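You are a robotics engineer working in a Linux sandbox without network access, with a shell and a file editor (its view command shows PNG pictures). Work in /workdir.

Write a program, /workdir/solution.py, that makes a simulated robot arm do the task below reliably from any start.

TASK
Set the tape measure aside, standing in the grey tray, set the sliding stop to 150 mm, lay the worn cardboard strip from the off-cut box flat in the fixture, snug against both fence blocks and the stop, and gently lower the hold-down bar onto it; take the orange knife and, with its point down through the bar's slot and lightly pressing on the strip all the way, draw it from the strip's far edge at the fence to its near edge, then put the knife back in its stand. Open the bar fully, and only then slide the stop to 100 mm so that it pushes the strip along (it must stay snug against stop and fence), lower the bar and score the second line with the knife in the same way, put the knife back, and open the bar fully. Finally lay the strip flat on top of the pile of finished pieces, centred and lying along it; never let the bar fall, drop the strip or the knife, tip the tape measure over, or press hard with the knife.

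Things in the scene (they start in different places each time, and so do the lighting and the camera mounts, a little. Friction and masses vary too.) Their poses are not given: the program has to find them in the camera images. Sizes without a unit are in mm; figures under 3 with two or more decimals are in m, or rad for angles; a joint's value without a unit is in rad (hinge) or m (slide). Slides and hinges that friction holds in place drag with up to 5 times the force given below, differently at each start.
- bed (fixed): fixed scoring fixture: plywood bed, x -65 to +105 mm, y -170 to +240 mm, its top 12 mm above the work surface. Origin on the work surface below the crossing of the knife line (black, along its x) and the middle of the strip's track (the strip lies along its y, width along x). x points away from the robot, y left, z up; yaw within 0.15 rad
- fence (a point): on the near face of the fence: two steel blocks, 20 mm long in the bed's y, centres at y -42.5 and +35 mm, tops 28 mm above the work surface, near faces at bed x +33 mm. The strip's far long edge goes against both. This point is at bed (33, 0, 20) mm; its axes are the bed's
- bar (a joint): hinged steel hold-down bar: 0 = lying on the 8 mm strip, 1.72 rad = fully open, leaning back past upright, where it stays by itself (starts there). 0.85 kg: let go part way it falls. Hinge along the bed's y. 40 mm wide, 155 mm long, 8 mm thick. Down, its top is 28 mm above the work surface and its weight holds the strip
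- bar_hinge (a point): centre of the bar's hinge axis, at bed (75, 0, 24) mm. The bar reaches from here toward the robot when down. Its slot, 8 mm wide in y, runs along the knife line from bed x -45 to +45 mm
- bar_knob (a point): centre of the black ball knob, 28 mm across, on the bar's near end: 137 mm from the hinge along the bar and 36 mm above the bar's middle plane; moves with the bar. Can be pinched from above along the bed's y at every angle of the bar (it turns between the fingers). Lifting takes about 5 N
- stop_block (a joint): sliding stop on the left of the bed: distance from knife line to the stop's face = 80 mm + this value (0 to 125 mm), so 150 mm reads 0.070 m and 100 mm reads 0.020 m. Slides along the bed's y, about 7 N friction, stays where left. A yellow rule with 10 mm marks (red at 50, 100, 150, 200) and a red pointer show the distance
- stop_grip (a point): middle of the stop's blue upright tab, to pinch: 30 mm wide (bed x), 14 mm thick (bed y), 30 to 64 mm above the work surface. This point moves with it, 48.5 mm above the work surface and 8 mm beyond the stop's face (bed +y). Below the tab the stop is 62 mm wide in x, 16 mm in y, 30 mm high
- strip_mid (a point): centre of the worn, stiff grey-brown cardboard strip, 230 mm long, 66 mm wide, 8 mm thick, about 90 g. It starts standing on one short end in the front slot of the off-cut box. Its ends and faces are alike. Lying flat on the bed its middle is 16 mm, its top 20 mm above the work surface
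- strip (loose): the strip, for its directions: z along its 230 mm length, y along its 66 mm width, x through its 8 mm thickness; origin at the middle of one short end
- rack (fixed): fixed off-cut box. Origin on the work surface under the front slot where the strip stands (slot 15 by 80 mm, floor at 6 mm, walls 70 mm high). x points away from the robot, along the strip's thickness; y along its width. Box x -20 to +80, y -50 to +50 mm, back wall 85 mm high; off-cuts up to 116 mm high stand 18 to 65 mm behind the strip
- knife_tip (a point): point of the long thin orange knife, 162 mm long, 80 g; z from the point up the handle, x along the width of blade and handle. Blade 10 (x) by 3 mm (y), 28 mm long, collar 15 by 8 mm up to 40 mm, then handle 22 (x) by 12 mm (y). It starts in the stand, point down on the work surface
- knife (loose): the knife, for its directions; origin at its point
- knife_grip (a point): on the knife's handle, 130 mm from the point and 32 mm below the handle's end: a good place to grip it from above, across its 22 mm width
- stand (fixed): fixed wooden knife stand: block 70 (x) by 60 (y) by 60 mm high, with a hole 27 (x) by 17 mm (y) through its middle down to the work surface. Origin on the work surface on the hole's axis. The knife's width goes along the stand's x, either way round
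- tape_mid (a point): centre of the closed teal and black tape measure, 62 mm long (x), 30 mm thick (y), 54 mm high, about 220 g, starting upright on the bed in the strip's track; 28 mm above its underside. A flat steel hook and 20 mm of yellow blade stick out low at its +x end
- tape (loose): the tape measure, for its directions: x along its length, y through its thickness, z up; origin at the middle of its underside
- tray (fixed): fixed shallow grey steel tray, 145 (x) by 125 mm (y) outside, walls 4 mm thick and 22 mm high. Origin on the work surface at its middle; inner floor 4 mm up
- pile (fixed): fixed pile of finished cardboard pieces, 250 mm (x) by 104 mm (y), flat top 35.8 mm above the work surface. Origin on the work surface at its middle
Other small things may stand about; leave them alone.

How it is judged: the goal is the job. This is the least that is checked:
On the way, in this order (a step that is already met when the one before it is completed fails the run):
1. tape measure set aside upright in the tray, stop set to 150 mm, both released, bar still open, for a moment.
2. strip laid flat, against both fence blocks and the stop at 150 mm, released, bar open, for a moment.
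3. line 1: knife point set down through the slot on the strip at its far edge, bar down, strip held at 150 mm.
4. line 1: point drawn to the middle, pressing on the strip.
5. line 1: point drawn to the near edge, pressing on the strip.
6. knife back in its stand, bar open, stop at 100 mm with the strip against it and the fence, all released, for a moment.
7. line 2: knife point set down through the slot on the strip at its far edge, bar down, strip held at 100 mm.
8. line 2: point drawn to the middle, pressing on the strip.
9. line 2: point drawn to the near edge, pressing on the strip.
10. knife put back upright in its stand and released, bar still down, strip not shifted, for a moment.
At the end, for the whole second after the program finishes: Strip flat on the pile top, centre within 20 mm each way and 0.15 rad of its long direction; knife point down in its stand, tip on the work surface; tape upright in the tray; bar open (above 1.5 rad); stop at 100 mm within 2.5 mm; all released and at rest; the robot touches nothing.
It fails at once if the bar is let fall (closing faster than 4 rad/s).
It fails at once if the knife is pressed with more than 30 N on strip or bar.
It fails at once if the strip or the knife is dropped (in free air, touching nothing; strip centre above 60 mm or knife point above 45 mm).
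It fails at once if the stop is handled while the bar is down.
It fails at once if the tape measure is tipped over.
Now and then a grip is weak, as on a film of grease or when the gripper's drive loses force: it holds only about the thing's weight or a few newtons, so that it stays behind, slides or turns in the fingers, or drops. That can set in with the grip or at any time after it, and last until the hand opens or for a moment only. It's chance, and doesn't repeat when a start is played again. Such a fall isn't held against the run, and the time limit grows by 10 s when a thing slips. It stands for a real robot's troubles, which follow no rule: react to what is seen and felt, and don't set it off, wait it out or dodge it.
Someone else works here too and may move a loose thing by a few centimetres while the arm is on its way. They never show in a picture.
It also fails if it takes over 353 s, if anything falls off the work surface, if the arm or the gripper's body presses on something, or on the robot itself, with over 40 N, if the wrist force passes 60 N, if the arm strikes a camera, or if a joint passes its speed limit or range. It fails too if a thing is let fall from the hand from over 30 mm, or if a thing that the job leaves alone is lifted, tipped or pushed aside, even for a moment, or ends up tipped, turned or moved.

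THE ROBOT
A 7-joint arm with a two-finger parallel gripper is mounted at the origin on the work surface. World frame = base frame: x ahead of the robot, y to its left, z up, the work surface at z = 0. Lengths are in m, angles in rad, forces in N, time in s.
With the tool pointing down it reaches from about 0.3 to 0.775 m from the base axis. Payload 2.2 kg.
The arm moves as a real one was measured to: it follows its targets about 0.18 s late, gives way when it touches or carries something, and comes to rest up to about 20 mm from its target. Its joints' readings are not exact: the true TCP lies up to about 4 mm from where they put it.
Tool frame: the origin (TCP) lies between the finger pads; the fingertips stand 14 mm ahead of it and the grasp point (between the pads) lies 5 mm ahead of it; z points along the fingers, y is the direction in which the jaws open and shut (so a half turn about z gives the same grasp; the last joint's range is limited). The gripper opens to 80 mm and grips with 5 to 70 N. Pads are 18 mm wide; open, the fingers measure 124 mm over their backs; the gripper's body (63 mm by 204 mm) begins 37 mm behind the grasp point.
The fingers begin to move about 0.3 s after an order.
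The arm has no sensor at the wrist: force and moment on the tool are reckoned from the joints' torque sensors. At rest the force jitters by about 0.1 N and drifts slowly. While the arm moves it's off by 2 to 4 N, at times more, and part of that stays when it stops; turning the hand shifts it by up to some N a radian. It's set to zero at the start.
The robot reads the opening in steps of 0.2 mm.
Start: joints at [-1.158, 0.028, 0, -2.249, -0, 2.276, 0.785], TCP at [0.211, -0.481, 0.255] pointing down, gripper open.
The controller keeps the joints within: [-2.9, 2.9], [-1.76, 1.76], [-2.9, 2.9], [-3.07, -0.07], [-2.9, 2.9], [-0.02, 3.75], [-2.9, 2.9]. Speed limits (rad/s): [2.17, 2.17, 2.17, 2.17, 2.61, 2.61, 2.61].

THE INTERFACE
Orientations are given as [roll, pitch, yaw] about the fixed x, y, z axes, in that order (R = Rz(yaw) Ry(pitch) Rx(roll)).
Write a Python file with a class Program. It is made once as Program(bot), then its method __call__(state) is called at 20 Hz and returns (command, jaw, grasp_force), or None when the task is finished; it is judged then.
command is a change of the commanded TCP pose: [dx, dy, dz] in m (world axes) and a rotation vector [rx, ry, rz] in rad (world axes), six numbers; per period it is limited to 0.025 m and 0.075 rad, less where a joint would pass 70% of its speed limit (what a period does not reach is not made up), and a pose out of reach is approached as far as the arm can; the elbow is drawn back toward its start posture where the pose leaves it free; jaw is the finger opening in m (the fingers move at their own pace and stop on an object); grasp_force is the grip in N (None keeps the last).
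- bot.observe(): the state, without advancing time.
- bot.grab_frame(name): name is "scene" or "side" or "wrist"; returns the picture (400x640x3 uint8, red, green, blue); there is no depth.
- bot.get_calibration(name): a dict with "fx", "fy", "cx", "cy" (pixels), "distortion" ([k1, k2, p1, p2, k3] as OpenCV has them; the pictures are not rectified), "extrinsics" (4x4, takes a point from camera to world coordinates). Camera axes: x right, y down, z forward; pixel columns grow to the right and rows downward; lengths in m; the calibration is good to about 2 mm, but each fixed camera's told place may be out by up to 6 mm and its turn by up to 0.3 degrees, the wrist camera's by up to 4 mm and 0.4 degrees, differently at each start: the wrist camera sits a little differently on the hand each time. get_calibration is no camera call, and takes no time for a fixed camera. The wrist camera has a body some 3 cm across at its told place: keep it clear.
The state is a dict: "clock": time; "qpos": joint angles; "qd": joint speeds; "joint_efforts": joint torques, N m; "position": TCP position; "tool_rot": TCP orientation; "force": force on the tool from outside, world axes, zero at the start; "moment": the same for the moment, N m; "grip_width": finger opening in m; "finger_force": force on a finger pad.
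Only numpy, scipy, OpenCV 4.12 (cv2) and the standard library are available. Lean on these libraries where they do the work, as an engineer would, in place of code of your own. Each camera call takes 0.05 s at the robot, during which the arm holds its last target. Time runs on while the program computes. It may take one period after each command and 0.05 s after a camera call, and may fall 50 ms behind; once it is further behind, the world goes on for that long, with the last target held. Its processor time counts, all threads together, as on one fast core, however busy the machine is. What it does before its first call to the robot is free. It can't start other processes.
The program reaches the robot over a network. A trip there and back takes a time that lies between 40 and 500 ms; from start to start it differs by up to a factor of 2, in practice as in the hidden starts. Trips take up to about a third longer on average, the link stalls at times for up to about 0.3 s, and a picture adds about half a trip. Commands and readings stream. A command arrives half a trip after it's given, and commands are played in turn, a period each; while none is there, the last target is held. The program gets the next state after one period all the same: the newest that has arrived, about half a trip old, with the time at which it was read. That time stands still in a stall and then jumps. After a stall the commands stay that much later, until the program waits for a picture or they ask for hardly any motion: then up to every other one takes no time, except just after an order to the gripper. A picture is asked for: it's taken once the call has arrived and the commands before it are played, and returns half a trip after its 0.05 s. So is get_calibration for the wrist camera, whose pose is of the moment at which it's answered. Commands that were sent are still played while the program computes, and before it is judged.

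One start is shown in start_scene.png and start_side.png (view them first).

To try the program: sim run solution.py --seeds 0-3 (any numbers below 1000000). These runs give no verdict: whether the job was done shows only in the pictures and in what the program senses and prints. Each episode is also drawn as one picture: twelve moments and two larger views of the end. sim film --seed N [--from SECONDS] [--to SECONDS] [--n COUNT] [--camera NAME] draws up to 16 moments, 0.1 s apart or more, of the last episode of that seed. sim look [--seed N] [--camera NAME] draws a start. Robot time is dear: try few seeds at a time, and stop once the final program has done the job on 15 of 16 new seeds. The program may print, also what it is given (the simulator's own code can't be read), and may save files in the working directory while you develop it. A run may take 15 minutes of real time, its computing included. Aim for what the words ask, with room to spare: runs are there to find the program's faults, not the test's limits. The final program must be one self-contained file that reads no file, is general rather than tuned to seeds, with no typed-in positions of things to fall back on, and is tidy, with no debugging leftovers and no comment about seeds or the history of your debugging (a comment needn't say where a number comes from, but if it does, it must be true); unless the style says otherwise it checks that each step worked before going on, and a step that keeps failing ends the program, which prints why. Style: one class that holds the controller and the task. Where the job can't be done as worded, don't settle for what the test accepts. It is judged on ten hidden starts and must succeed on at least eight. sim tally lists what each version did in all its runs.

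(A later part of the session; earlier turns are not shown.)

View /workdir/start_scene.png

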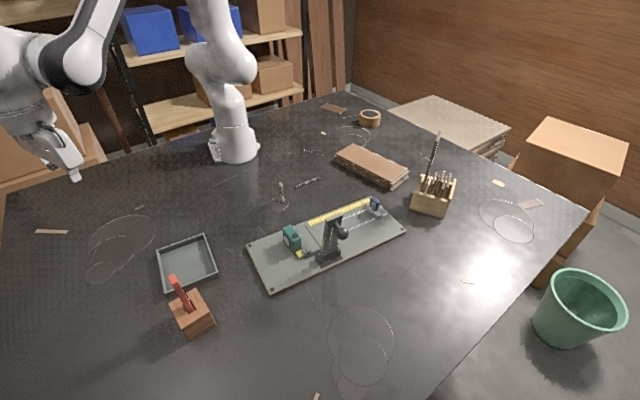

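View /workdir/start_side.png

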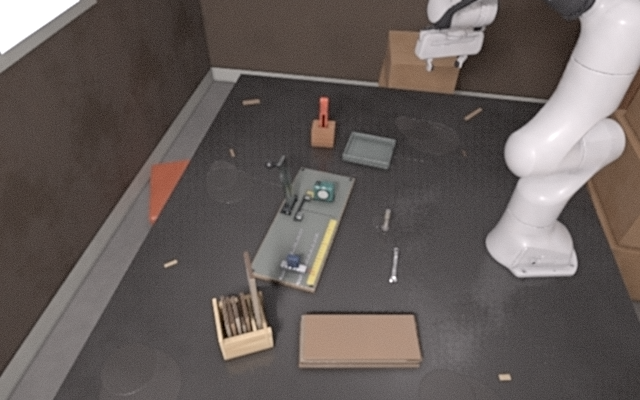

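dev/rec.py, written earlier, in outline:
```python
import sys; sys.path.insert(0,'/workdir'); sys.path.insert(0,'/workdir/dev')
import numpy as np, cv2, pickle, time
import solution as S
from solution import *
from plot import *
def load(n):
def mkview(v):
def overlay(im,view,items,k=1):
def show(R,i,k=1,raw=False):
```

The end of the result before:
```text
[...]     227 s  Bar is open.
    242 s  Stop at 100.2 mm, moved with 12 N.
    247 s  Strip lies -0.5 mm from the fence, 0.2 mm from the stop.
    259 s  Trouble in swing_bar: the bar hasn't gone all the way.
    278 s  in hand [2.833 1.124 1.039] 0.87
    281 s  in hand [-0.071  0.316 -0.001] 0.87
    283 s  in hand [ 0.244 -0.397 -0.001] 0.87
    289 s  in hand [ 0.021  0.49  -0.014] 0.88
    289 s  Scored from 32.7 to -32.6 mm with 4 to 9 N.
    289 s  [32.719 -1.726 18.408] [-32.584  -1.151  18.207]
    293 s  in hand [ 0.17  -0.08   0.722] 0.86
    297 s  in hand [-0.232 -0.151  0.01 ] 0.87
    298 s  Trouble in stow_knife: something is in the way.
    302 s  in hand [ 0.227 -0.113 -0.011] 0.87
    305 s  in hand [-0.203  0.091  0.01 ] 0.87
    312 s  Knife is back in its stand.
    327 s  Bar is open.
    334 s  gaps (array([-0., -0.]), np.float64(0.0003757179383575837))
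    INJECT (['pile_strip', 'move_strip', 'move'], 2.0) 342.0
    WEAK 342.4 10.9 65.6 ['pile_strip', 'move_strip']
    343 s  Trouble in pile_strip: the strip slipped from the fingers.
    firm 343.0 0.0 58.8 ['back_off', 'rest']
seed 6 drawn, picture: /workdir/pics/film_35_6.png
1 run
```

```bash
cd /workdir && ls -la data/r16.pkl; python3 dev/rec.py 16 l | tail -42; python3 dev/rec.py 16 m 250 262
```

View /workdir/pics/b.png

```text
-rw-r--r-- 1 agent agent 67108864 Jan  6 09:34 data/r16.pkl
15 61.6 look_from<read_stop
16 65.0 look_from<find_standing_strip
17 82.7 look_from<find_lying_strip
18 94.9 look_from<find_lying_strip
19 111.8 find_standing_knife<score_line
20 124.3 look_down_on<find_fallen
21 127.1 look_down_on<find_fallen
22 129.1 look_down_on<find_fallen
23 143.9 watch_knife<hover_knife
24 146.8 watch_knife<hover_knife
25 153.6 watch_knife<hover_knife
26 157.4 watch_knife<hover_knife
27 164.1 watch_knife<hover_knife
28 168.0 watch_knife<hover_knife
29 176.1 find_standing_knife<stow_knife
30 177.0 find_standing_knife<score_line
31 186.6 watch_knife<hover_knife
32 190.1 watch_knife<hover_knife
33 192.1 watch_knife<score_line
34 197.9 watch_knife<score_line
35 201.5 watch_knife<hover_knife
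36 205.3 watch_knife<hover_knife
37 211.9 find_standing_knife<stow_knife
38 229.7 look_from<read_stop
39 242.4 look_from<read_stop
40 247.0 look_from<find_lying_strip
41 264.3 look_from<swing_bar
42 268.1 find_standing_knife<score_line
43 277.7 watch_knife<hover_knife
44 281.1 watch_knife<hover_knife
45 283.5 watch_knife<score_line
46 289.2 watch_knife<score_line
47 292.9 watch_knife<hover_knife
48 296.7 watch_knife<hover_knife
49 301.6 watch_knife<hover_knife
50 305.4 watch_knife<hover_knife
51 312.4 find_standing_knife<stow_knife
52 330.5 look_from<pile_strip
53 334.4 look_from<find_lying_strip
54 351.1 look_down_on<find_fallen
55 354.9 look_down_on<find_fallen
56 356.9 look_down_on<find_fallen
```

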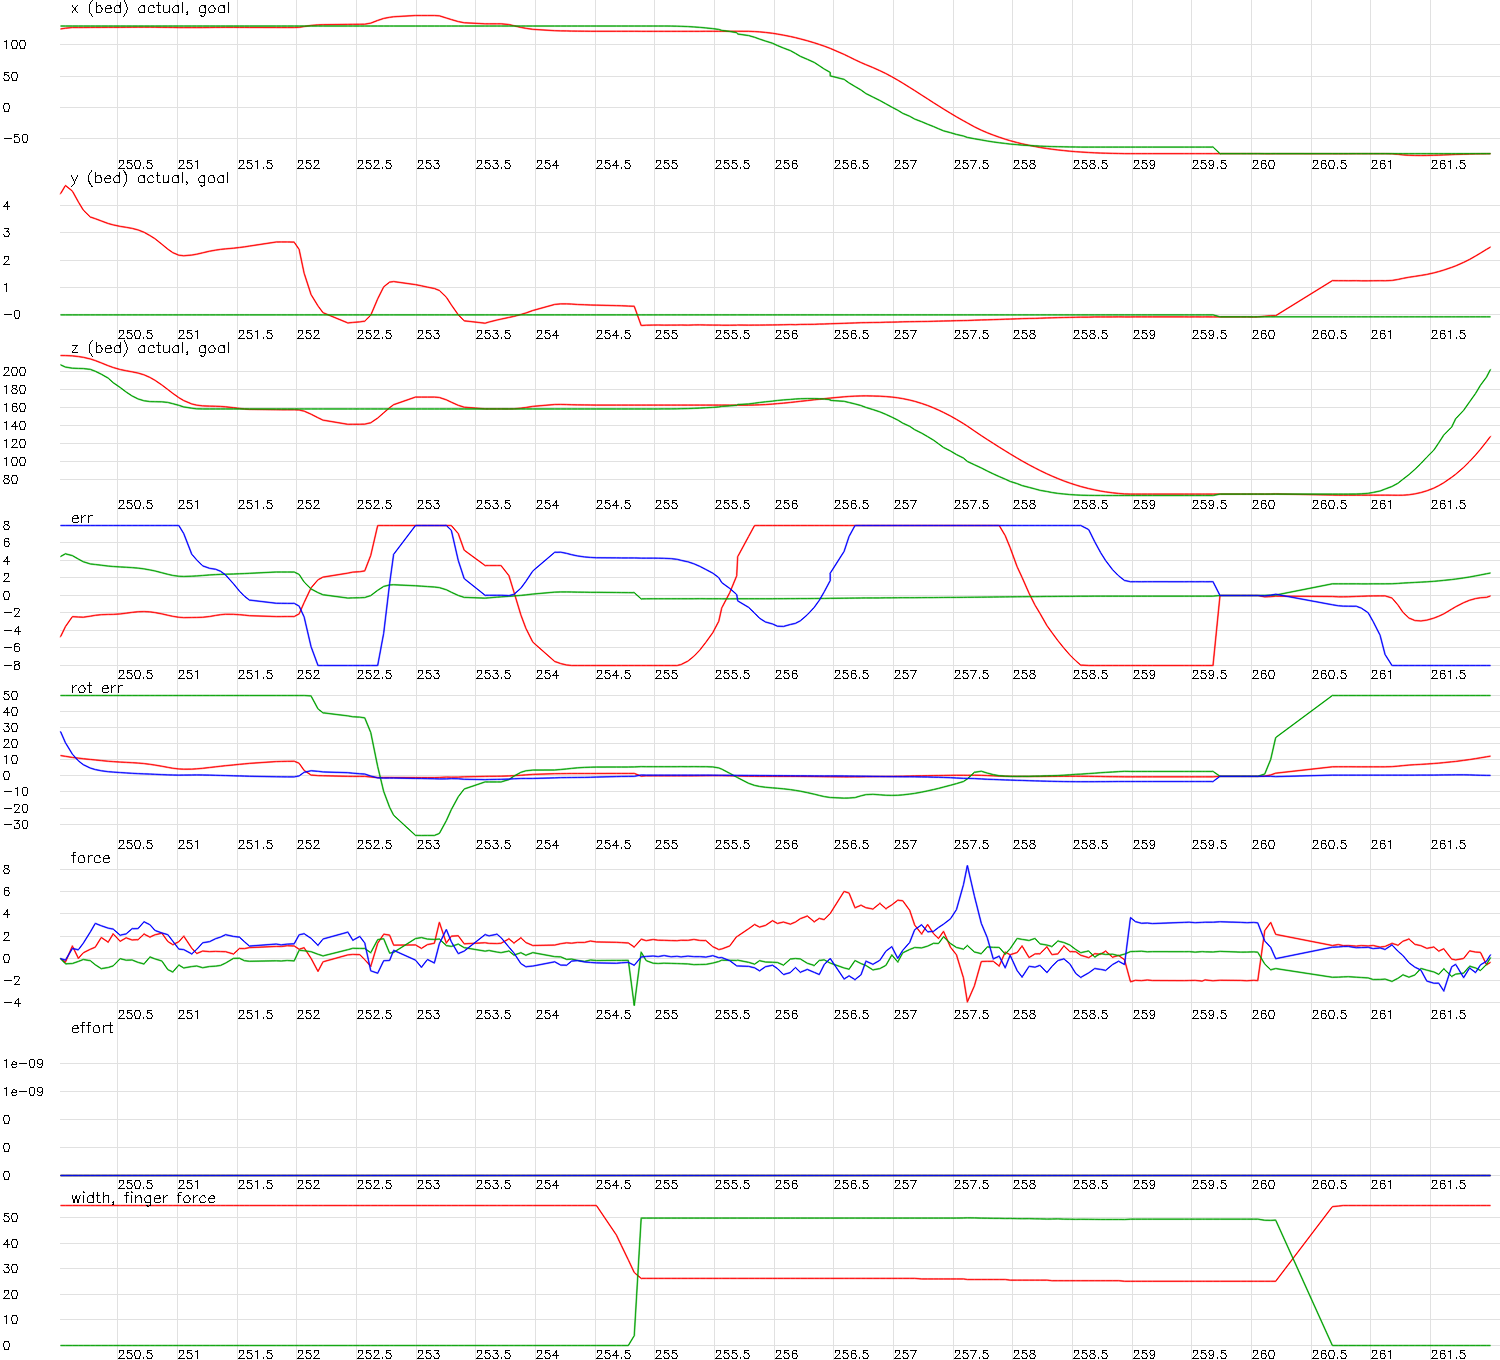

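```bash
cd /workdir && cat > dev/an19.py <<'E'
from rec import *
R=load(sys.argv[1]); T=R['tick']
for a,b in zip(T,T[1:]):
    if a[7][-2:]==['rest','wait'] and b[7]!=a[7] and not a[4].any():
        x=b; tool=kinematics(x[0]['qpos']+x[5])[0]
        print('%.1f'%x[0]['clock'],(twist(a[1],tool)*1e3).round(1),x[0]['qpos'].round(2),a[7][:3])
t=[x[0]['clock'] for x in T]; k=[i for i,x in enumerate(t) if float(sys.argv[2])<x<float(sys.argv[3])]
plot([('q',np.array(t)[k],[T[i][0]['qpos'] for i in k]),('qd',np.array(t)[k],[T[i][0]['qd']/np.array([2.17]*4+[2.61]*3) for i in k])],'pics/b.png',H=400)
E
python3 dev/an19.py 16 128 180 | awk '$1>100'
```

View /workdir/pics/b.png

```text
119.5 [ 0.1  1.9  0.4  5.2  6.4 12.4] [-0.19  0.17  0.11 -2.11 -0.04  2.27 -0.8 ] ['back_off', 'rest', 'wait']
123.9 [-0.  -0.4 -1.  -0.   2.3  3.2] [-0.21 -0.14  0.03 -2.04 -0.02  2.05  0.83] ['score_line', 'stow_knife', 'pick_up_knife']
126.8 [ 0.3 -0.5 -4.  -1.   3.2 -0.8] [-0.3   0.09 -0.06 -2.18  0.    2.42  0.71] ['score_line', 'stow_knife', 'pick_up_knife']
128.7 [ 0.4  2.3 -0.5  0.   0.1  3.6] [-0.19  0.08  0.05 -2.18 -0.06  2.41  0.96] ['score_line', 'stow_knife', 'pick_up_knife']
135.1 [-1.1 -1.5  0.8 -1.7  6.   7. ] [ 0.04  0.65 -0.22 -2.05 -0.45  2.71  2.59] ['score_line', 'stow_knife', 'pick_up_knife']
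143.5 [-0.1  0.6 -0.8  1.8 -2.5 -5.2] [-0.15  0.31 -0.29 -2.16 -2.02  2.35  0.24] ['score_line', 'stow_knife', 'hover_knife']
145.7 [-0.4 -0.5 -1.7  0.1  0.9 -4.9] [-0.17  0.42 -0.27 -2.14 -2.08  2.29  0.35] ['score_line', 'stow_knife', 'hover_knife']
153.2 [-0.5  2.  -2.6 -6.8  1.9 -6.2] [-0.16  0.33 -0.27 -2.16 -2.05  2.3   0.28] ['score_line', 'stow_knife', 'hover_knife']
154.7 [ 1.3  2.4 -1.3 -4.6 -1.3 -2.9] [-0.18  0.41 -0.24 -2.14 -2.08  2.28  0.35] ['score_line', 'stow_knife', 'hover_knife']
163.7 [ 0.7  2.8 -1.8 -6.6  0.1 -3.3] [-0.17  0.33 -0.26 -2.16 -2.05  2.3   0.28] ['score_line', 'stow_knife', 'hover_knife']
165.2 [ 1.3  2.5 -1.2 -5.2 -1.3 -2.7] [-0.18  0.41 -0.24 -2.14 -2.08  2.28  0.35] ['score_line', 'stow_knife', 'hover_knife']
186.0 [ -2.4   0.9  -0.9 -76.8  13.2  13. ] [-0.12  0.16  0.08 -2.12 -0.14  2.27 -0.68] ['score_line', 'hover_knife', 'rest']
187.9 [ -3.1   2.6  -2.2 -75.8  13.   -1.9] [-0.11  0.29  0.06 -2.15 -0.09  2.41 -0.7 ] ['score_line', 'hover_knife', 'settle']
201.2 [ -3.3   2.5  -2.  -68.4 -14.3  -3. ] [-0.44  0.4  -0.14 -1.77 -0.01  2.17 -1.67] ['stow_knife', 'hover_knife', 'rest']
202.6 [ -2.7   3.2  -2.8 -65.5  -9.8  -0.5] [-0.46  0.45 -0.12 -1.8  -0.01  2.25 -1.67] ['stow_knife', 'hover_knife', 'settle']
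216.8 [-1.5  3.3  2.1 10.  77.  -0.8] [-0.09  0.33  0.03 -2.44 -0.04  2.69  0.82] ['swing_bar', 'reach', 'settle']
229.3 [-2.   3.2 -4.   8.6 79.9 -2.2] [ 0.13  0.34  0.06 -2.25 -0.02  2.52  1.05] ['set_stop', 'read_stop', 'look_from']
231.8 [-2.   2.7 -0.3  4.7 77.3 -1.6] [ 0.2   0.52  0.03 -2.14 -0.02  2.59  1.09] ['set_stop', 'reach', 'settle']
242.0 [-0.   0.8 -1.4  5.3 79.7 -4.6] [ 0.09  0.32 -0.   -2.28 -0.    2.52  0.95] ['set_stop', 'read_stop', 'look_from']
246.4 [ -4.1   3.9   1.1 -71.2  15.5  -1. ] [-0.3   0.23 -0.09 -2.28  0.31  2.38 -1.34] ['snug_strip', 'find_lying_strip', 'look_from']
251.6 [-2.2  2.6 -0.5  8.  79.2  0. ] [ 0.01  0.58 -0.07 -1.68  0.02  2.18  0.79] ['swing_bar', 'reach', 'settle']
260.2 [-0.1  0.   0.1  1.9 24.  -0.2] [-0.04  0.31 -0.02 -2.5  -0.01  2.78  0.8 ] ['back_off', 'release', 'set_jaw']
264.0 [-0.7  3.9 -3.1  7.5 79.2  1.6] [-0.04  0.06 -0.01 -2.24 -0.02  2.22  0.81] ['swing_bar', 'look_from', 'rest']
267.8 [ -2.9   2.7  -1.1 -67.8 -10.5  -2.7] [-0.54  0.42 -0.04 -1.8  -0.08  2.26 -1.63] ['score_line', 'find_standing_knife', 'rest']
270.2 [ -3.1   3.7  -0.9 -67.1 -11.8   1.8] [-0.55  0.57 -0.03 -1.79 -0.05  2.36 -1.62] ['score_line', 'reach', 'settle']
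277.2 [ -2.3   3.   -1.  -74.4  18.3   6.9] [-0.13  0.17  0.09 -2.12 -0.13  2.26 -0.67] ['score_line', 'hover_knife', 'rest']
279.1 [ -4.    2.9  -2.4 -73.6  17.    0.5] [-0.08  0.3   0.04 -2.13 -0.17  2.38 -0.63] ['score_line', 'hover_knife', 'settle']
292.4 [ -3.2   5.4  -1.7 -66.5 -17.4  -4.5] [-0.41  0.38 -0.15 -1.83 -0.07  2.24 -1.62] ['stow_knife', 'hover_knife', 'rest']
294.0 [ -2.6   3.1  -2.8 -66.4  -9.9  -0.7] [-0.43  0.43 -0.14 -1.85 -0.07  2.31 -1.62] ['stow_knife', 'hover_knife', 'settle']
301.2 [ -3.1   3.3  -3.5 -47.7 -19.7   8.6] [-0.51  0.38 -0.05 -1.82 -0.08  2.24 -1.63] ['stow_knife', 'hover_knife', 'rest']
302.7 [ -2.2   3.4  -3.1 -59.9 -14.2  -0. ] [-0.51  0.43 -0.05 -1.85 -0.1   2.31 -1.6 ] ['stow_knife', 'hover_knife', 'settle']
317.4 [-1.8  3.4 -0.  10.4 77.9 -0.8] [-0.09  0.34  0.03 -2.44 -0.04  2.69  0.82] ['swing_bar', 'reach', 'settle']
330.1 [ -1.    1.1  -1.1 -10.4  69.7   5.4] [ 0.46  0.12  0.21 -2.1  -0.01  2.16  1.54] ['pile_strip', 'look_from', 'rest']
334.1 [ -4.7   3.7  -3.8 -71.3  19.9  -0.8] [-0.12  0.25 -0.27 -2.27  0.37  2.38 -1.39] ['pile_strip', 'find_lying_strip', 'look_from']
337.8 [ -2.1   1.8   2.8 -71.6  13.7   7.2] [-0.05  0.54 -0.12 -2.23 -0.06  2.77 -0.83] ['pile_strip', 'move_strip', 'reach']
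343.9 [  1.6  -0.4   0.3 -33.8 -27.6  -0.3] [ 0.28  0.14  0.24 -2.36 -0.17  2.58 -1.32] ['back_off', 'release', 'set_jaw']
350.7 [  3.7   1.1  -1.9 -29.1  48.6   5.5] [ 0.24 -0.31  0.09 -2.2  -0.    1.99  0.81] ['pile_strip', 'find_lying_strip', 'find_fallen']
354.6 [ -0.9   1.7  -3.1 -13.6  77.1  -0.3] [ 0.13 -0.33 -0.08 -2.62 -0.04  2.37  0.71] ['pile_strip', 'find_lying_strip', 'find_fallen']
```

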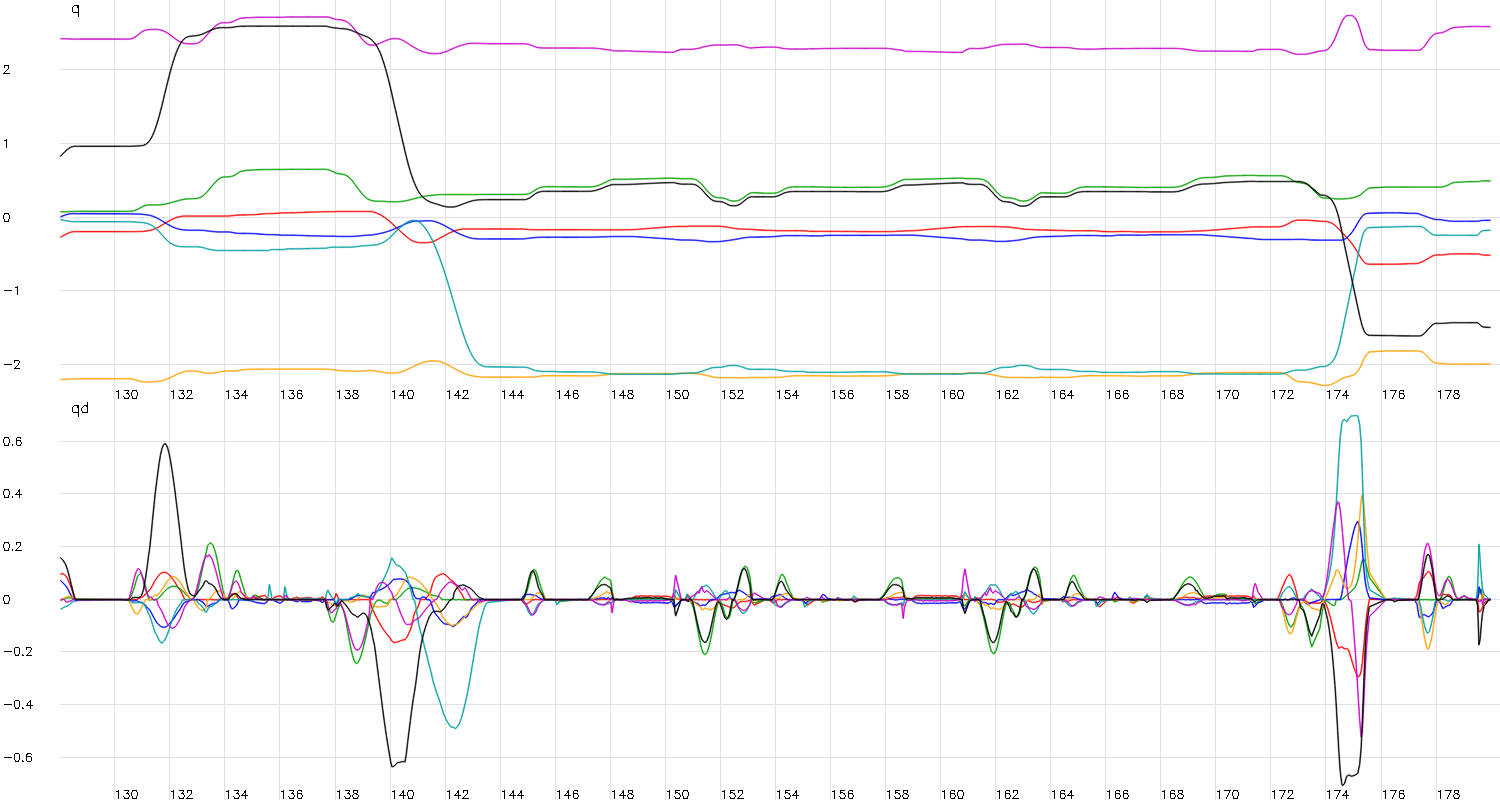

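```bash
cd /workdir && python3 - <<'E'
import sys; sys.path.insert(0,'dev')
from rec import *
R=load(16); T=R['tick']; q0=T[0][0]['qpos']; A=[]
for t in (38,60,75,81,94,104,111.7,129,137,149.5,157,168,171,176.9,191,246.9,334.3):
    q=[x for x in T if x[0]['clock']>=t][0][0]['qpos']; J=kinematics(q)[1]; n=np.linalg.svd(J)[2][-1]; n*=np.sign(n[2])
    print(t,q.round(2),n.round(2),(n*(q0-q)).round(2))
E
python3 dev/rec.py 16 22:26,29,42 1;  python3 dev/rec.py 16 m 144 172 0.0
```

View /workdir/pics/a.png

View /workdir/pics/b.png

```text
38 [-0.65  0.44 -0.03 -2.22 -0.    2.66  0.26] [-0.58 -0.01  0.54  0.   -0.5  -0.    0.35] [ 0.3   0.    0.02 -0.   -0.    0.    0.18]
60 [ 0.23  0.51  0.   -2.19 -0.03  2.69  1.11] [-0.54  0.    0.49  0.   -0.55 -0.01  0.39] [ 0.75 -0.   -0.   -0.   -0.02  0.   -0.12]
75 [-0.15  0.21 -0.09 -2.19  0.62  2.17 -1.38] [-0.68 -0.02  0.7  -0.02 -0.15  0.07  0.1 ] [0.69 0.   0.06 0.   0.09 0.01 0.22]
81 [-0.15  0.54 -0.05 -2.23  0.05  2.76 -0.96] [-0.51 -0.01  0.44 -0.01 -0.6   0.01  0.43] [ 0.51  0.01  0.02  0.    0.03 -0.01  0.75]
94 [-0.24  0.27  0.07 -2.4   0.23  2.63 -1.1 ] [-0.66  0.01  0.63 -0.01 -0.34  0.04  0.24] [ 0.61 -0.   -0.04 -0.    0.08 -0.01  0.45]
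104 [-0.03  0.24 -0.04 -2.38 -0.01  2.62  0.79] [-0.67 -0.01  0.64  0.   -0.3  -0.    0.22] [ 0.76  0.    0.02  0.   -0.    0.   -0.  ]
111.7 [-0.53  0.45 -0.06 -1.72  0.01  2.17 -1.69] [-0.6  -0.02  0.68 -0.   -0.36  0.    0.22] [0.37 0.01 0.04 0.   0.   0.   0.55]
129 [-0.19  0.08  0.05 -2.18 -0.06  2.41  0.96] [-0.7   0.    0.71  0.   -0.09 -0.    0.06] [ 0.68 -0.   -0.04 -0.   -0.01  0.   -0.01]
137 [ 0.07  0.65 -0.25 -2.05 -0.42  2.71  2.59] [-0.49 -0.07  0.46  0.05 -0.61 -0.11  0.41] [ 0.6   0.04  0.11 -0.01 -0.25  0.05 -0.73]
149.5 [-0.14  0.53 -0.27 -2.11 -2.12  2.24  0.46] [-0.65 -0.1   0.68 -0.04 -0.13 -0.26 -0.16] [ 0.65  0.05  0.19  0.01 -0.27 -0.01 -0.05]
157 [-0.19  0.41 -0.24 -2.14 -2.09  2.29  0.35] [-0.66 -0.07  0.7  -0.03 -0.1  -0.21 -0.12] [ 0.64  0.03  0.17  0.   -0.2   0.   -0.05]
168 [-0.19  0.41 -0.23 -2.14 -2.08  2.29  0.35] [-0.66 -0.07  0.7  -0.03 -0.1  -0.21 -0.12] [ 0.64  0.03  0.16  0.   -0.2   0.   -0.05]
171 [-0.13  0.57 -0.28 -2.1  -2.12  2.25  0.49] [-0.64 -0.11  0.68 -0.04 -0.14 -0.27 -0.17] [ 0.66  0.06  0.19  0.01 -0.3  -0.01 -0.05]
176.9 [-0.62  0.41  0.06 -1.8  -0.12  2.26 -1.6 ] [-0.61  0.02  0.68  0.01 -0.35 -0.03  0.22] [ 0.33 -0.01 -0.04 -0.   -0.04 -0.    0.52]
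191 [-0.12  0.31  0.05 -2.15  0.03  2.44 -0.81] [-0.65  0.01  0.66 -0.   -0.31  0.    0.22] [ 0.68 -0.   -0.03  0.    0.01 -0.    0.34]
246.9 [-0.31  0.24 -0.08 -2.28  0.31  2.39 -1.35] [-0.68 -0.02  0.68 -0.01 -0.23  0.05  0.16] [ 0.57  0.    0.05 -0.    0.07 -0.01  0.34]
334.3 [-0.15  0.24 -0.24 -2.27  0.36  2.38 -1.38] [-0.68 -0.04  0.68 -0.01 -0.23  0.05  0.16] [ 0.68  0.01  0.16 -0.    0.08 -0.01  0.35]
```

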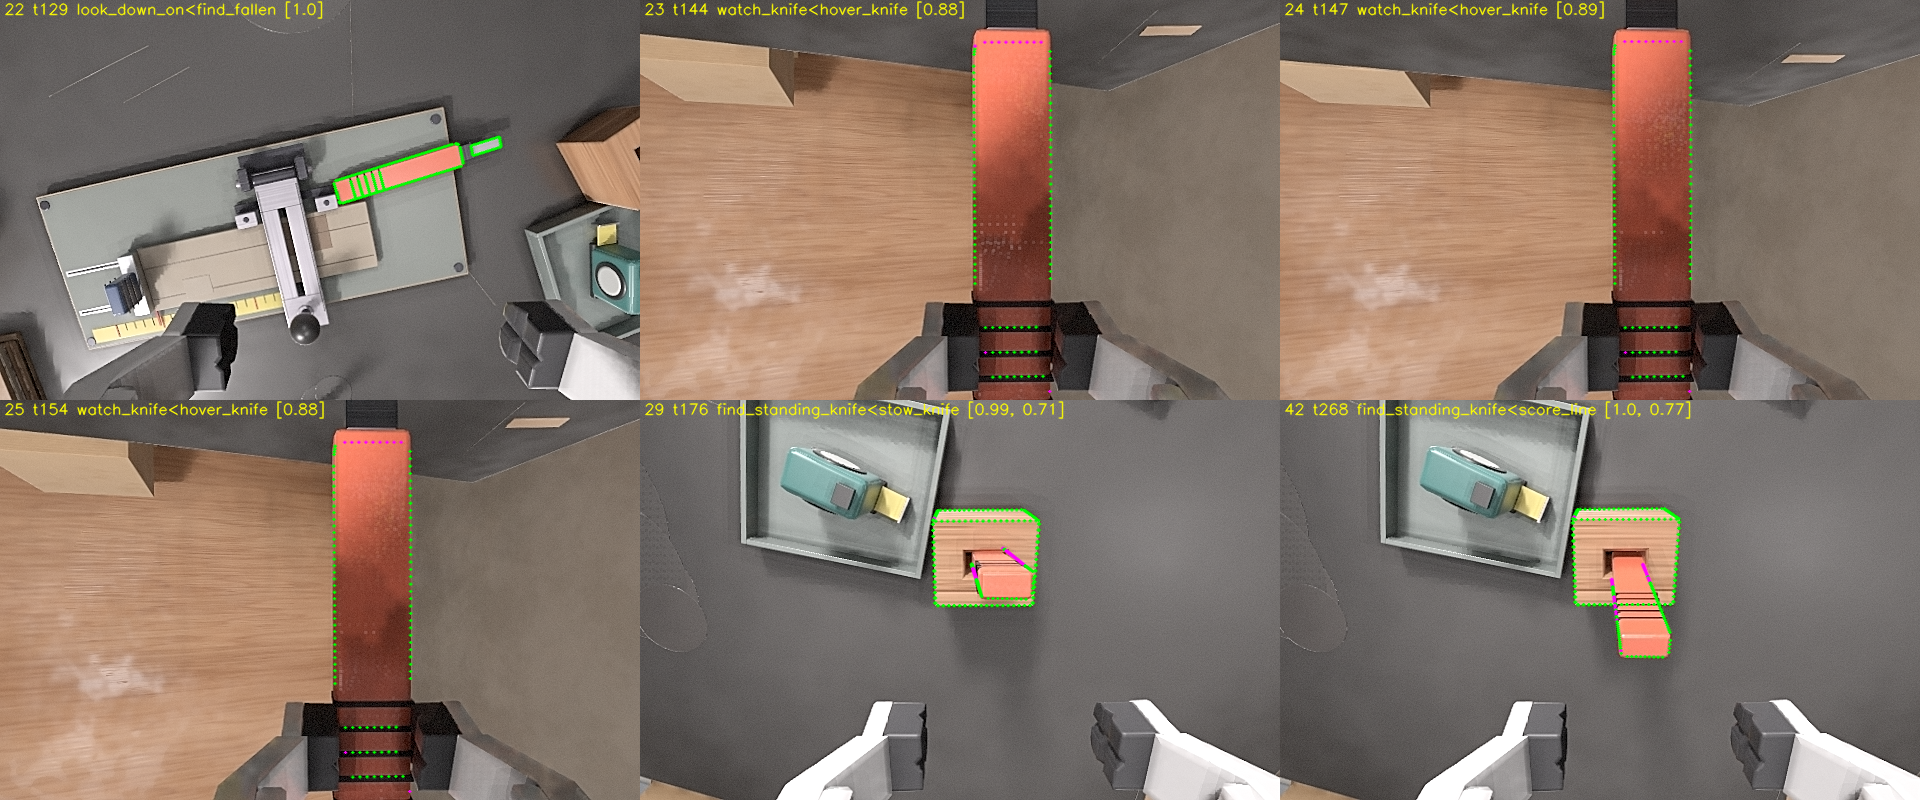

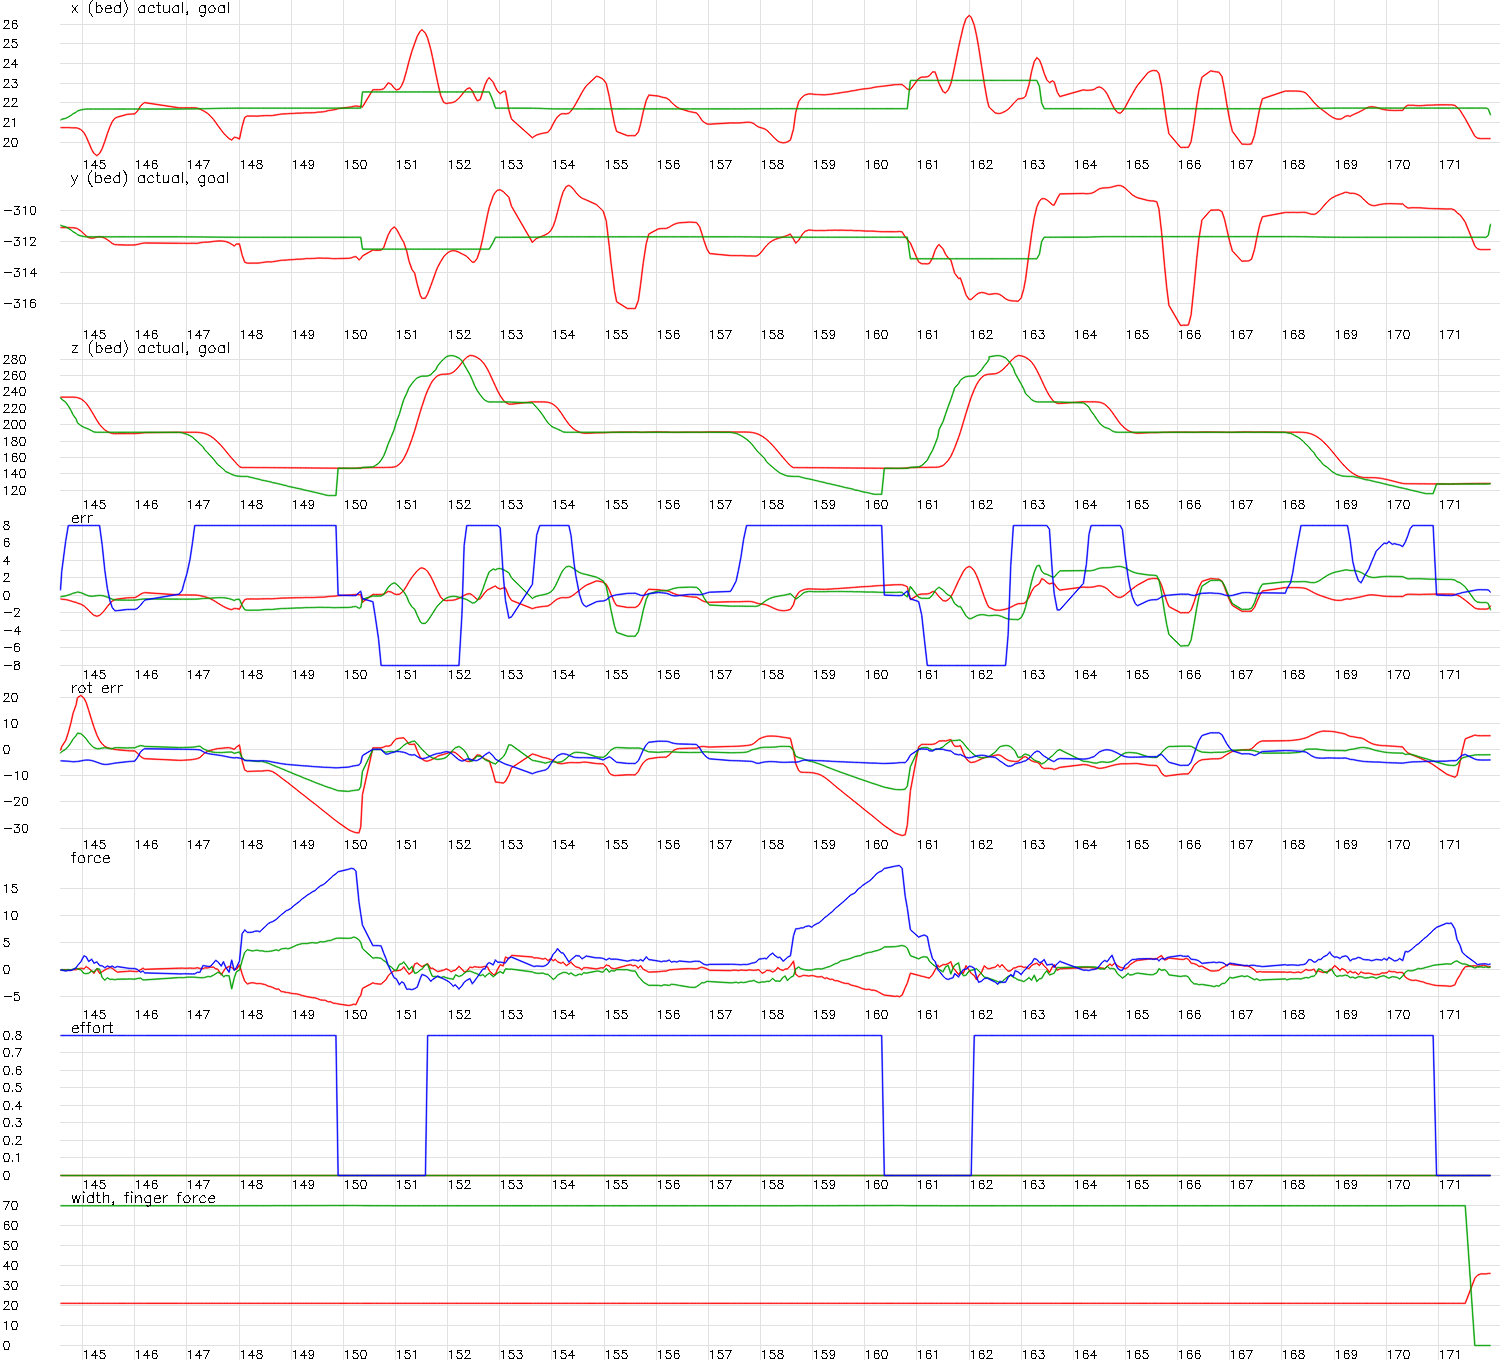

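```bash
cd /workdir && cat > dev/an20.py <<'E'
from rec import *
R=load(16); V=R['view']
K=max((f for f in R['fit'] if f[0]==22),key=lambda f:f[5])[3]; K=K@pose(rotvec=-np.arctan2(K[2,1],K[2,2])*X)
T=[x for x in R['tick'] if x[0]['clock']>130 and x[7][:3]==['score_line','stow_knife','move']][0]
before=inverse(kinematics(T[0]['qpos']+T[5])[0])@K
v=V[23]; view=mkview(v); tool=v[6]
def refined(slide=0.0, turn=0.0, sideways=0.0):
    start = pose(rotvec=turn * Y) @ before @ pose(slide * X)
    return fit([view], HELD_KNIFE, lambda v: tool @ pose(v[:3], (v[3], v[4], 0)) @ start,(sideways + 1e-5, 0.001, 0.004, 0.01, 0.06))
def rep(f): 
    D=inverse(before)@inverse(tool)@f.pose; print(round(f.support,3),D[:3,3]*1e3,D[:3,0],f.values*1e3)
f0=refined(); rep(f0)
fs=sorted([refined(s,tn,0.006) for s in np.arange(-0.035,0.015,0.007) for tn in np.arange(-.36,.4,.12)],key=lambda f:-f.support)
for f in fs[:10]: rep(f)
f1=refined(0,0,.006); rep(f1)
sheet([overlay(v[1],view,[(None,HELD_KNIFE,P)],2)[:,500:950] for P in (tool@before,f0.pose,f1.pose,fs[0].pose)],'pics/a.png',4)
E
python3 dev/an20.py
```

View /workdir/pics/a.png

```text
0.711 [ 0.067 -0.032 -3.273] [1.    0.005 0.02 ] [ -0.      0.747   0.728  14.851 -20.007]
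0.885 [ 1.343 -0.178  4.49 ] [ 0.998  0.004 -0.059] [  4.047   0.547   4.186  19.429 -61.195]
0.884 [ 6.122 -0.276  4.383] [ 1.     0.    -0.028] [  7.569  -0.29    1.161   0.81  -92.37 ]
0.875 [11.867  0.111 -0.365] [ 0.998 -0.008  0.054] [  4.642  -1.053  -4.723 -18.509 185.677]
0.874 [13.576 -0.161  2.866] [ 1.    -0.002 -0.004] [  1.095  -0.516  -2.214  -6.655 123.69 ]
0.868 [-0.817 -0.238  4.126] [ 1.     0.    -0.025] [  0.767  -0.175  -0.651   1.553 -94.816]
0.867 [12.799 -0.222  3.649] [ 1.    -0.001 -0.017] [ 1.442 -0.376 -1.261 -3.226 17.366]
0.865 [5.375 0.078 0.847] [ 0.999 -0.007  0.033] [  3.518  -0.99   -4.079 -16.504 206.534]
0.864 [ 0.807 -0.053 -1.199] [1.    0.003 0.009] [-0.661  0.533 -0.175 11.209 -9.061]
0.864 [ 0.811 -0.056 -1.169] [1.    0.003 0.009] [ 5.981  0.473  2.006 11.384 -8.739]
0.864 [5.358 0.009 1.383] [ 1.    -0.007  0.028] [  3.416  -1.01   -3.994 -17.559  91.827]
0.864 [ 0.807 -0.053 -1.199] [1.    0.003 0.009] [-0.661  0.533 -0.175 11.209 -9.061]
```

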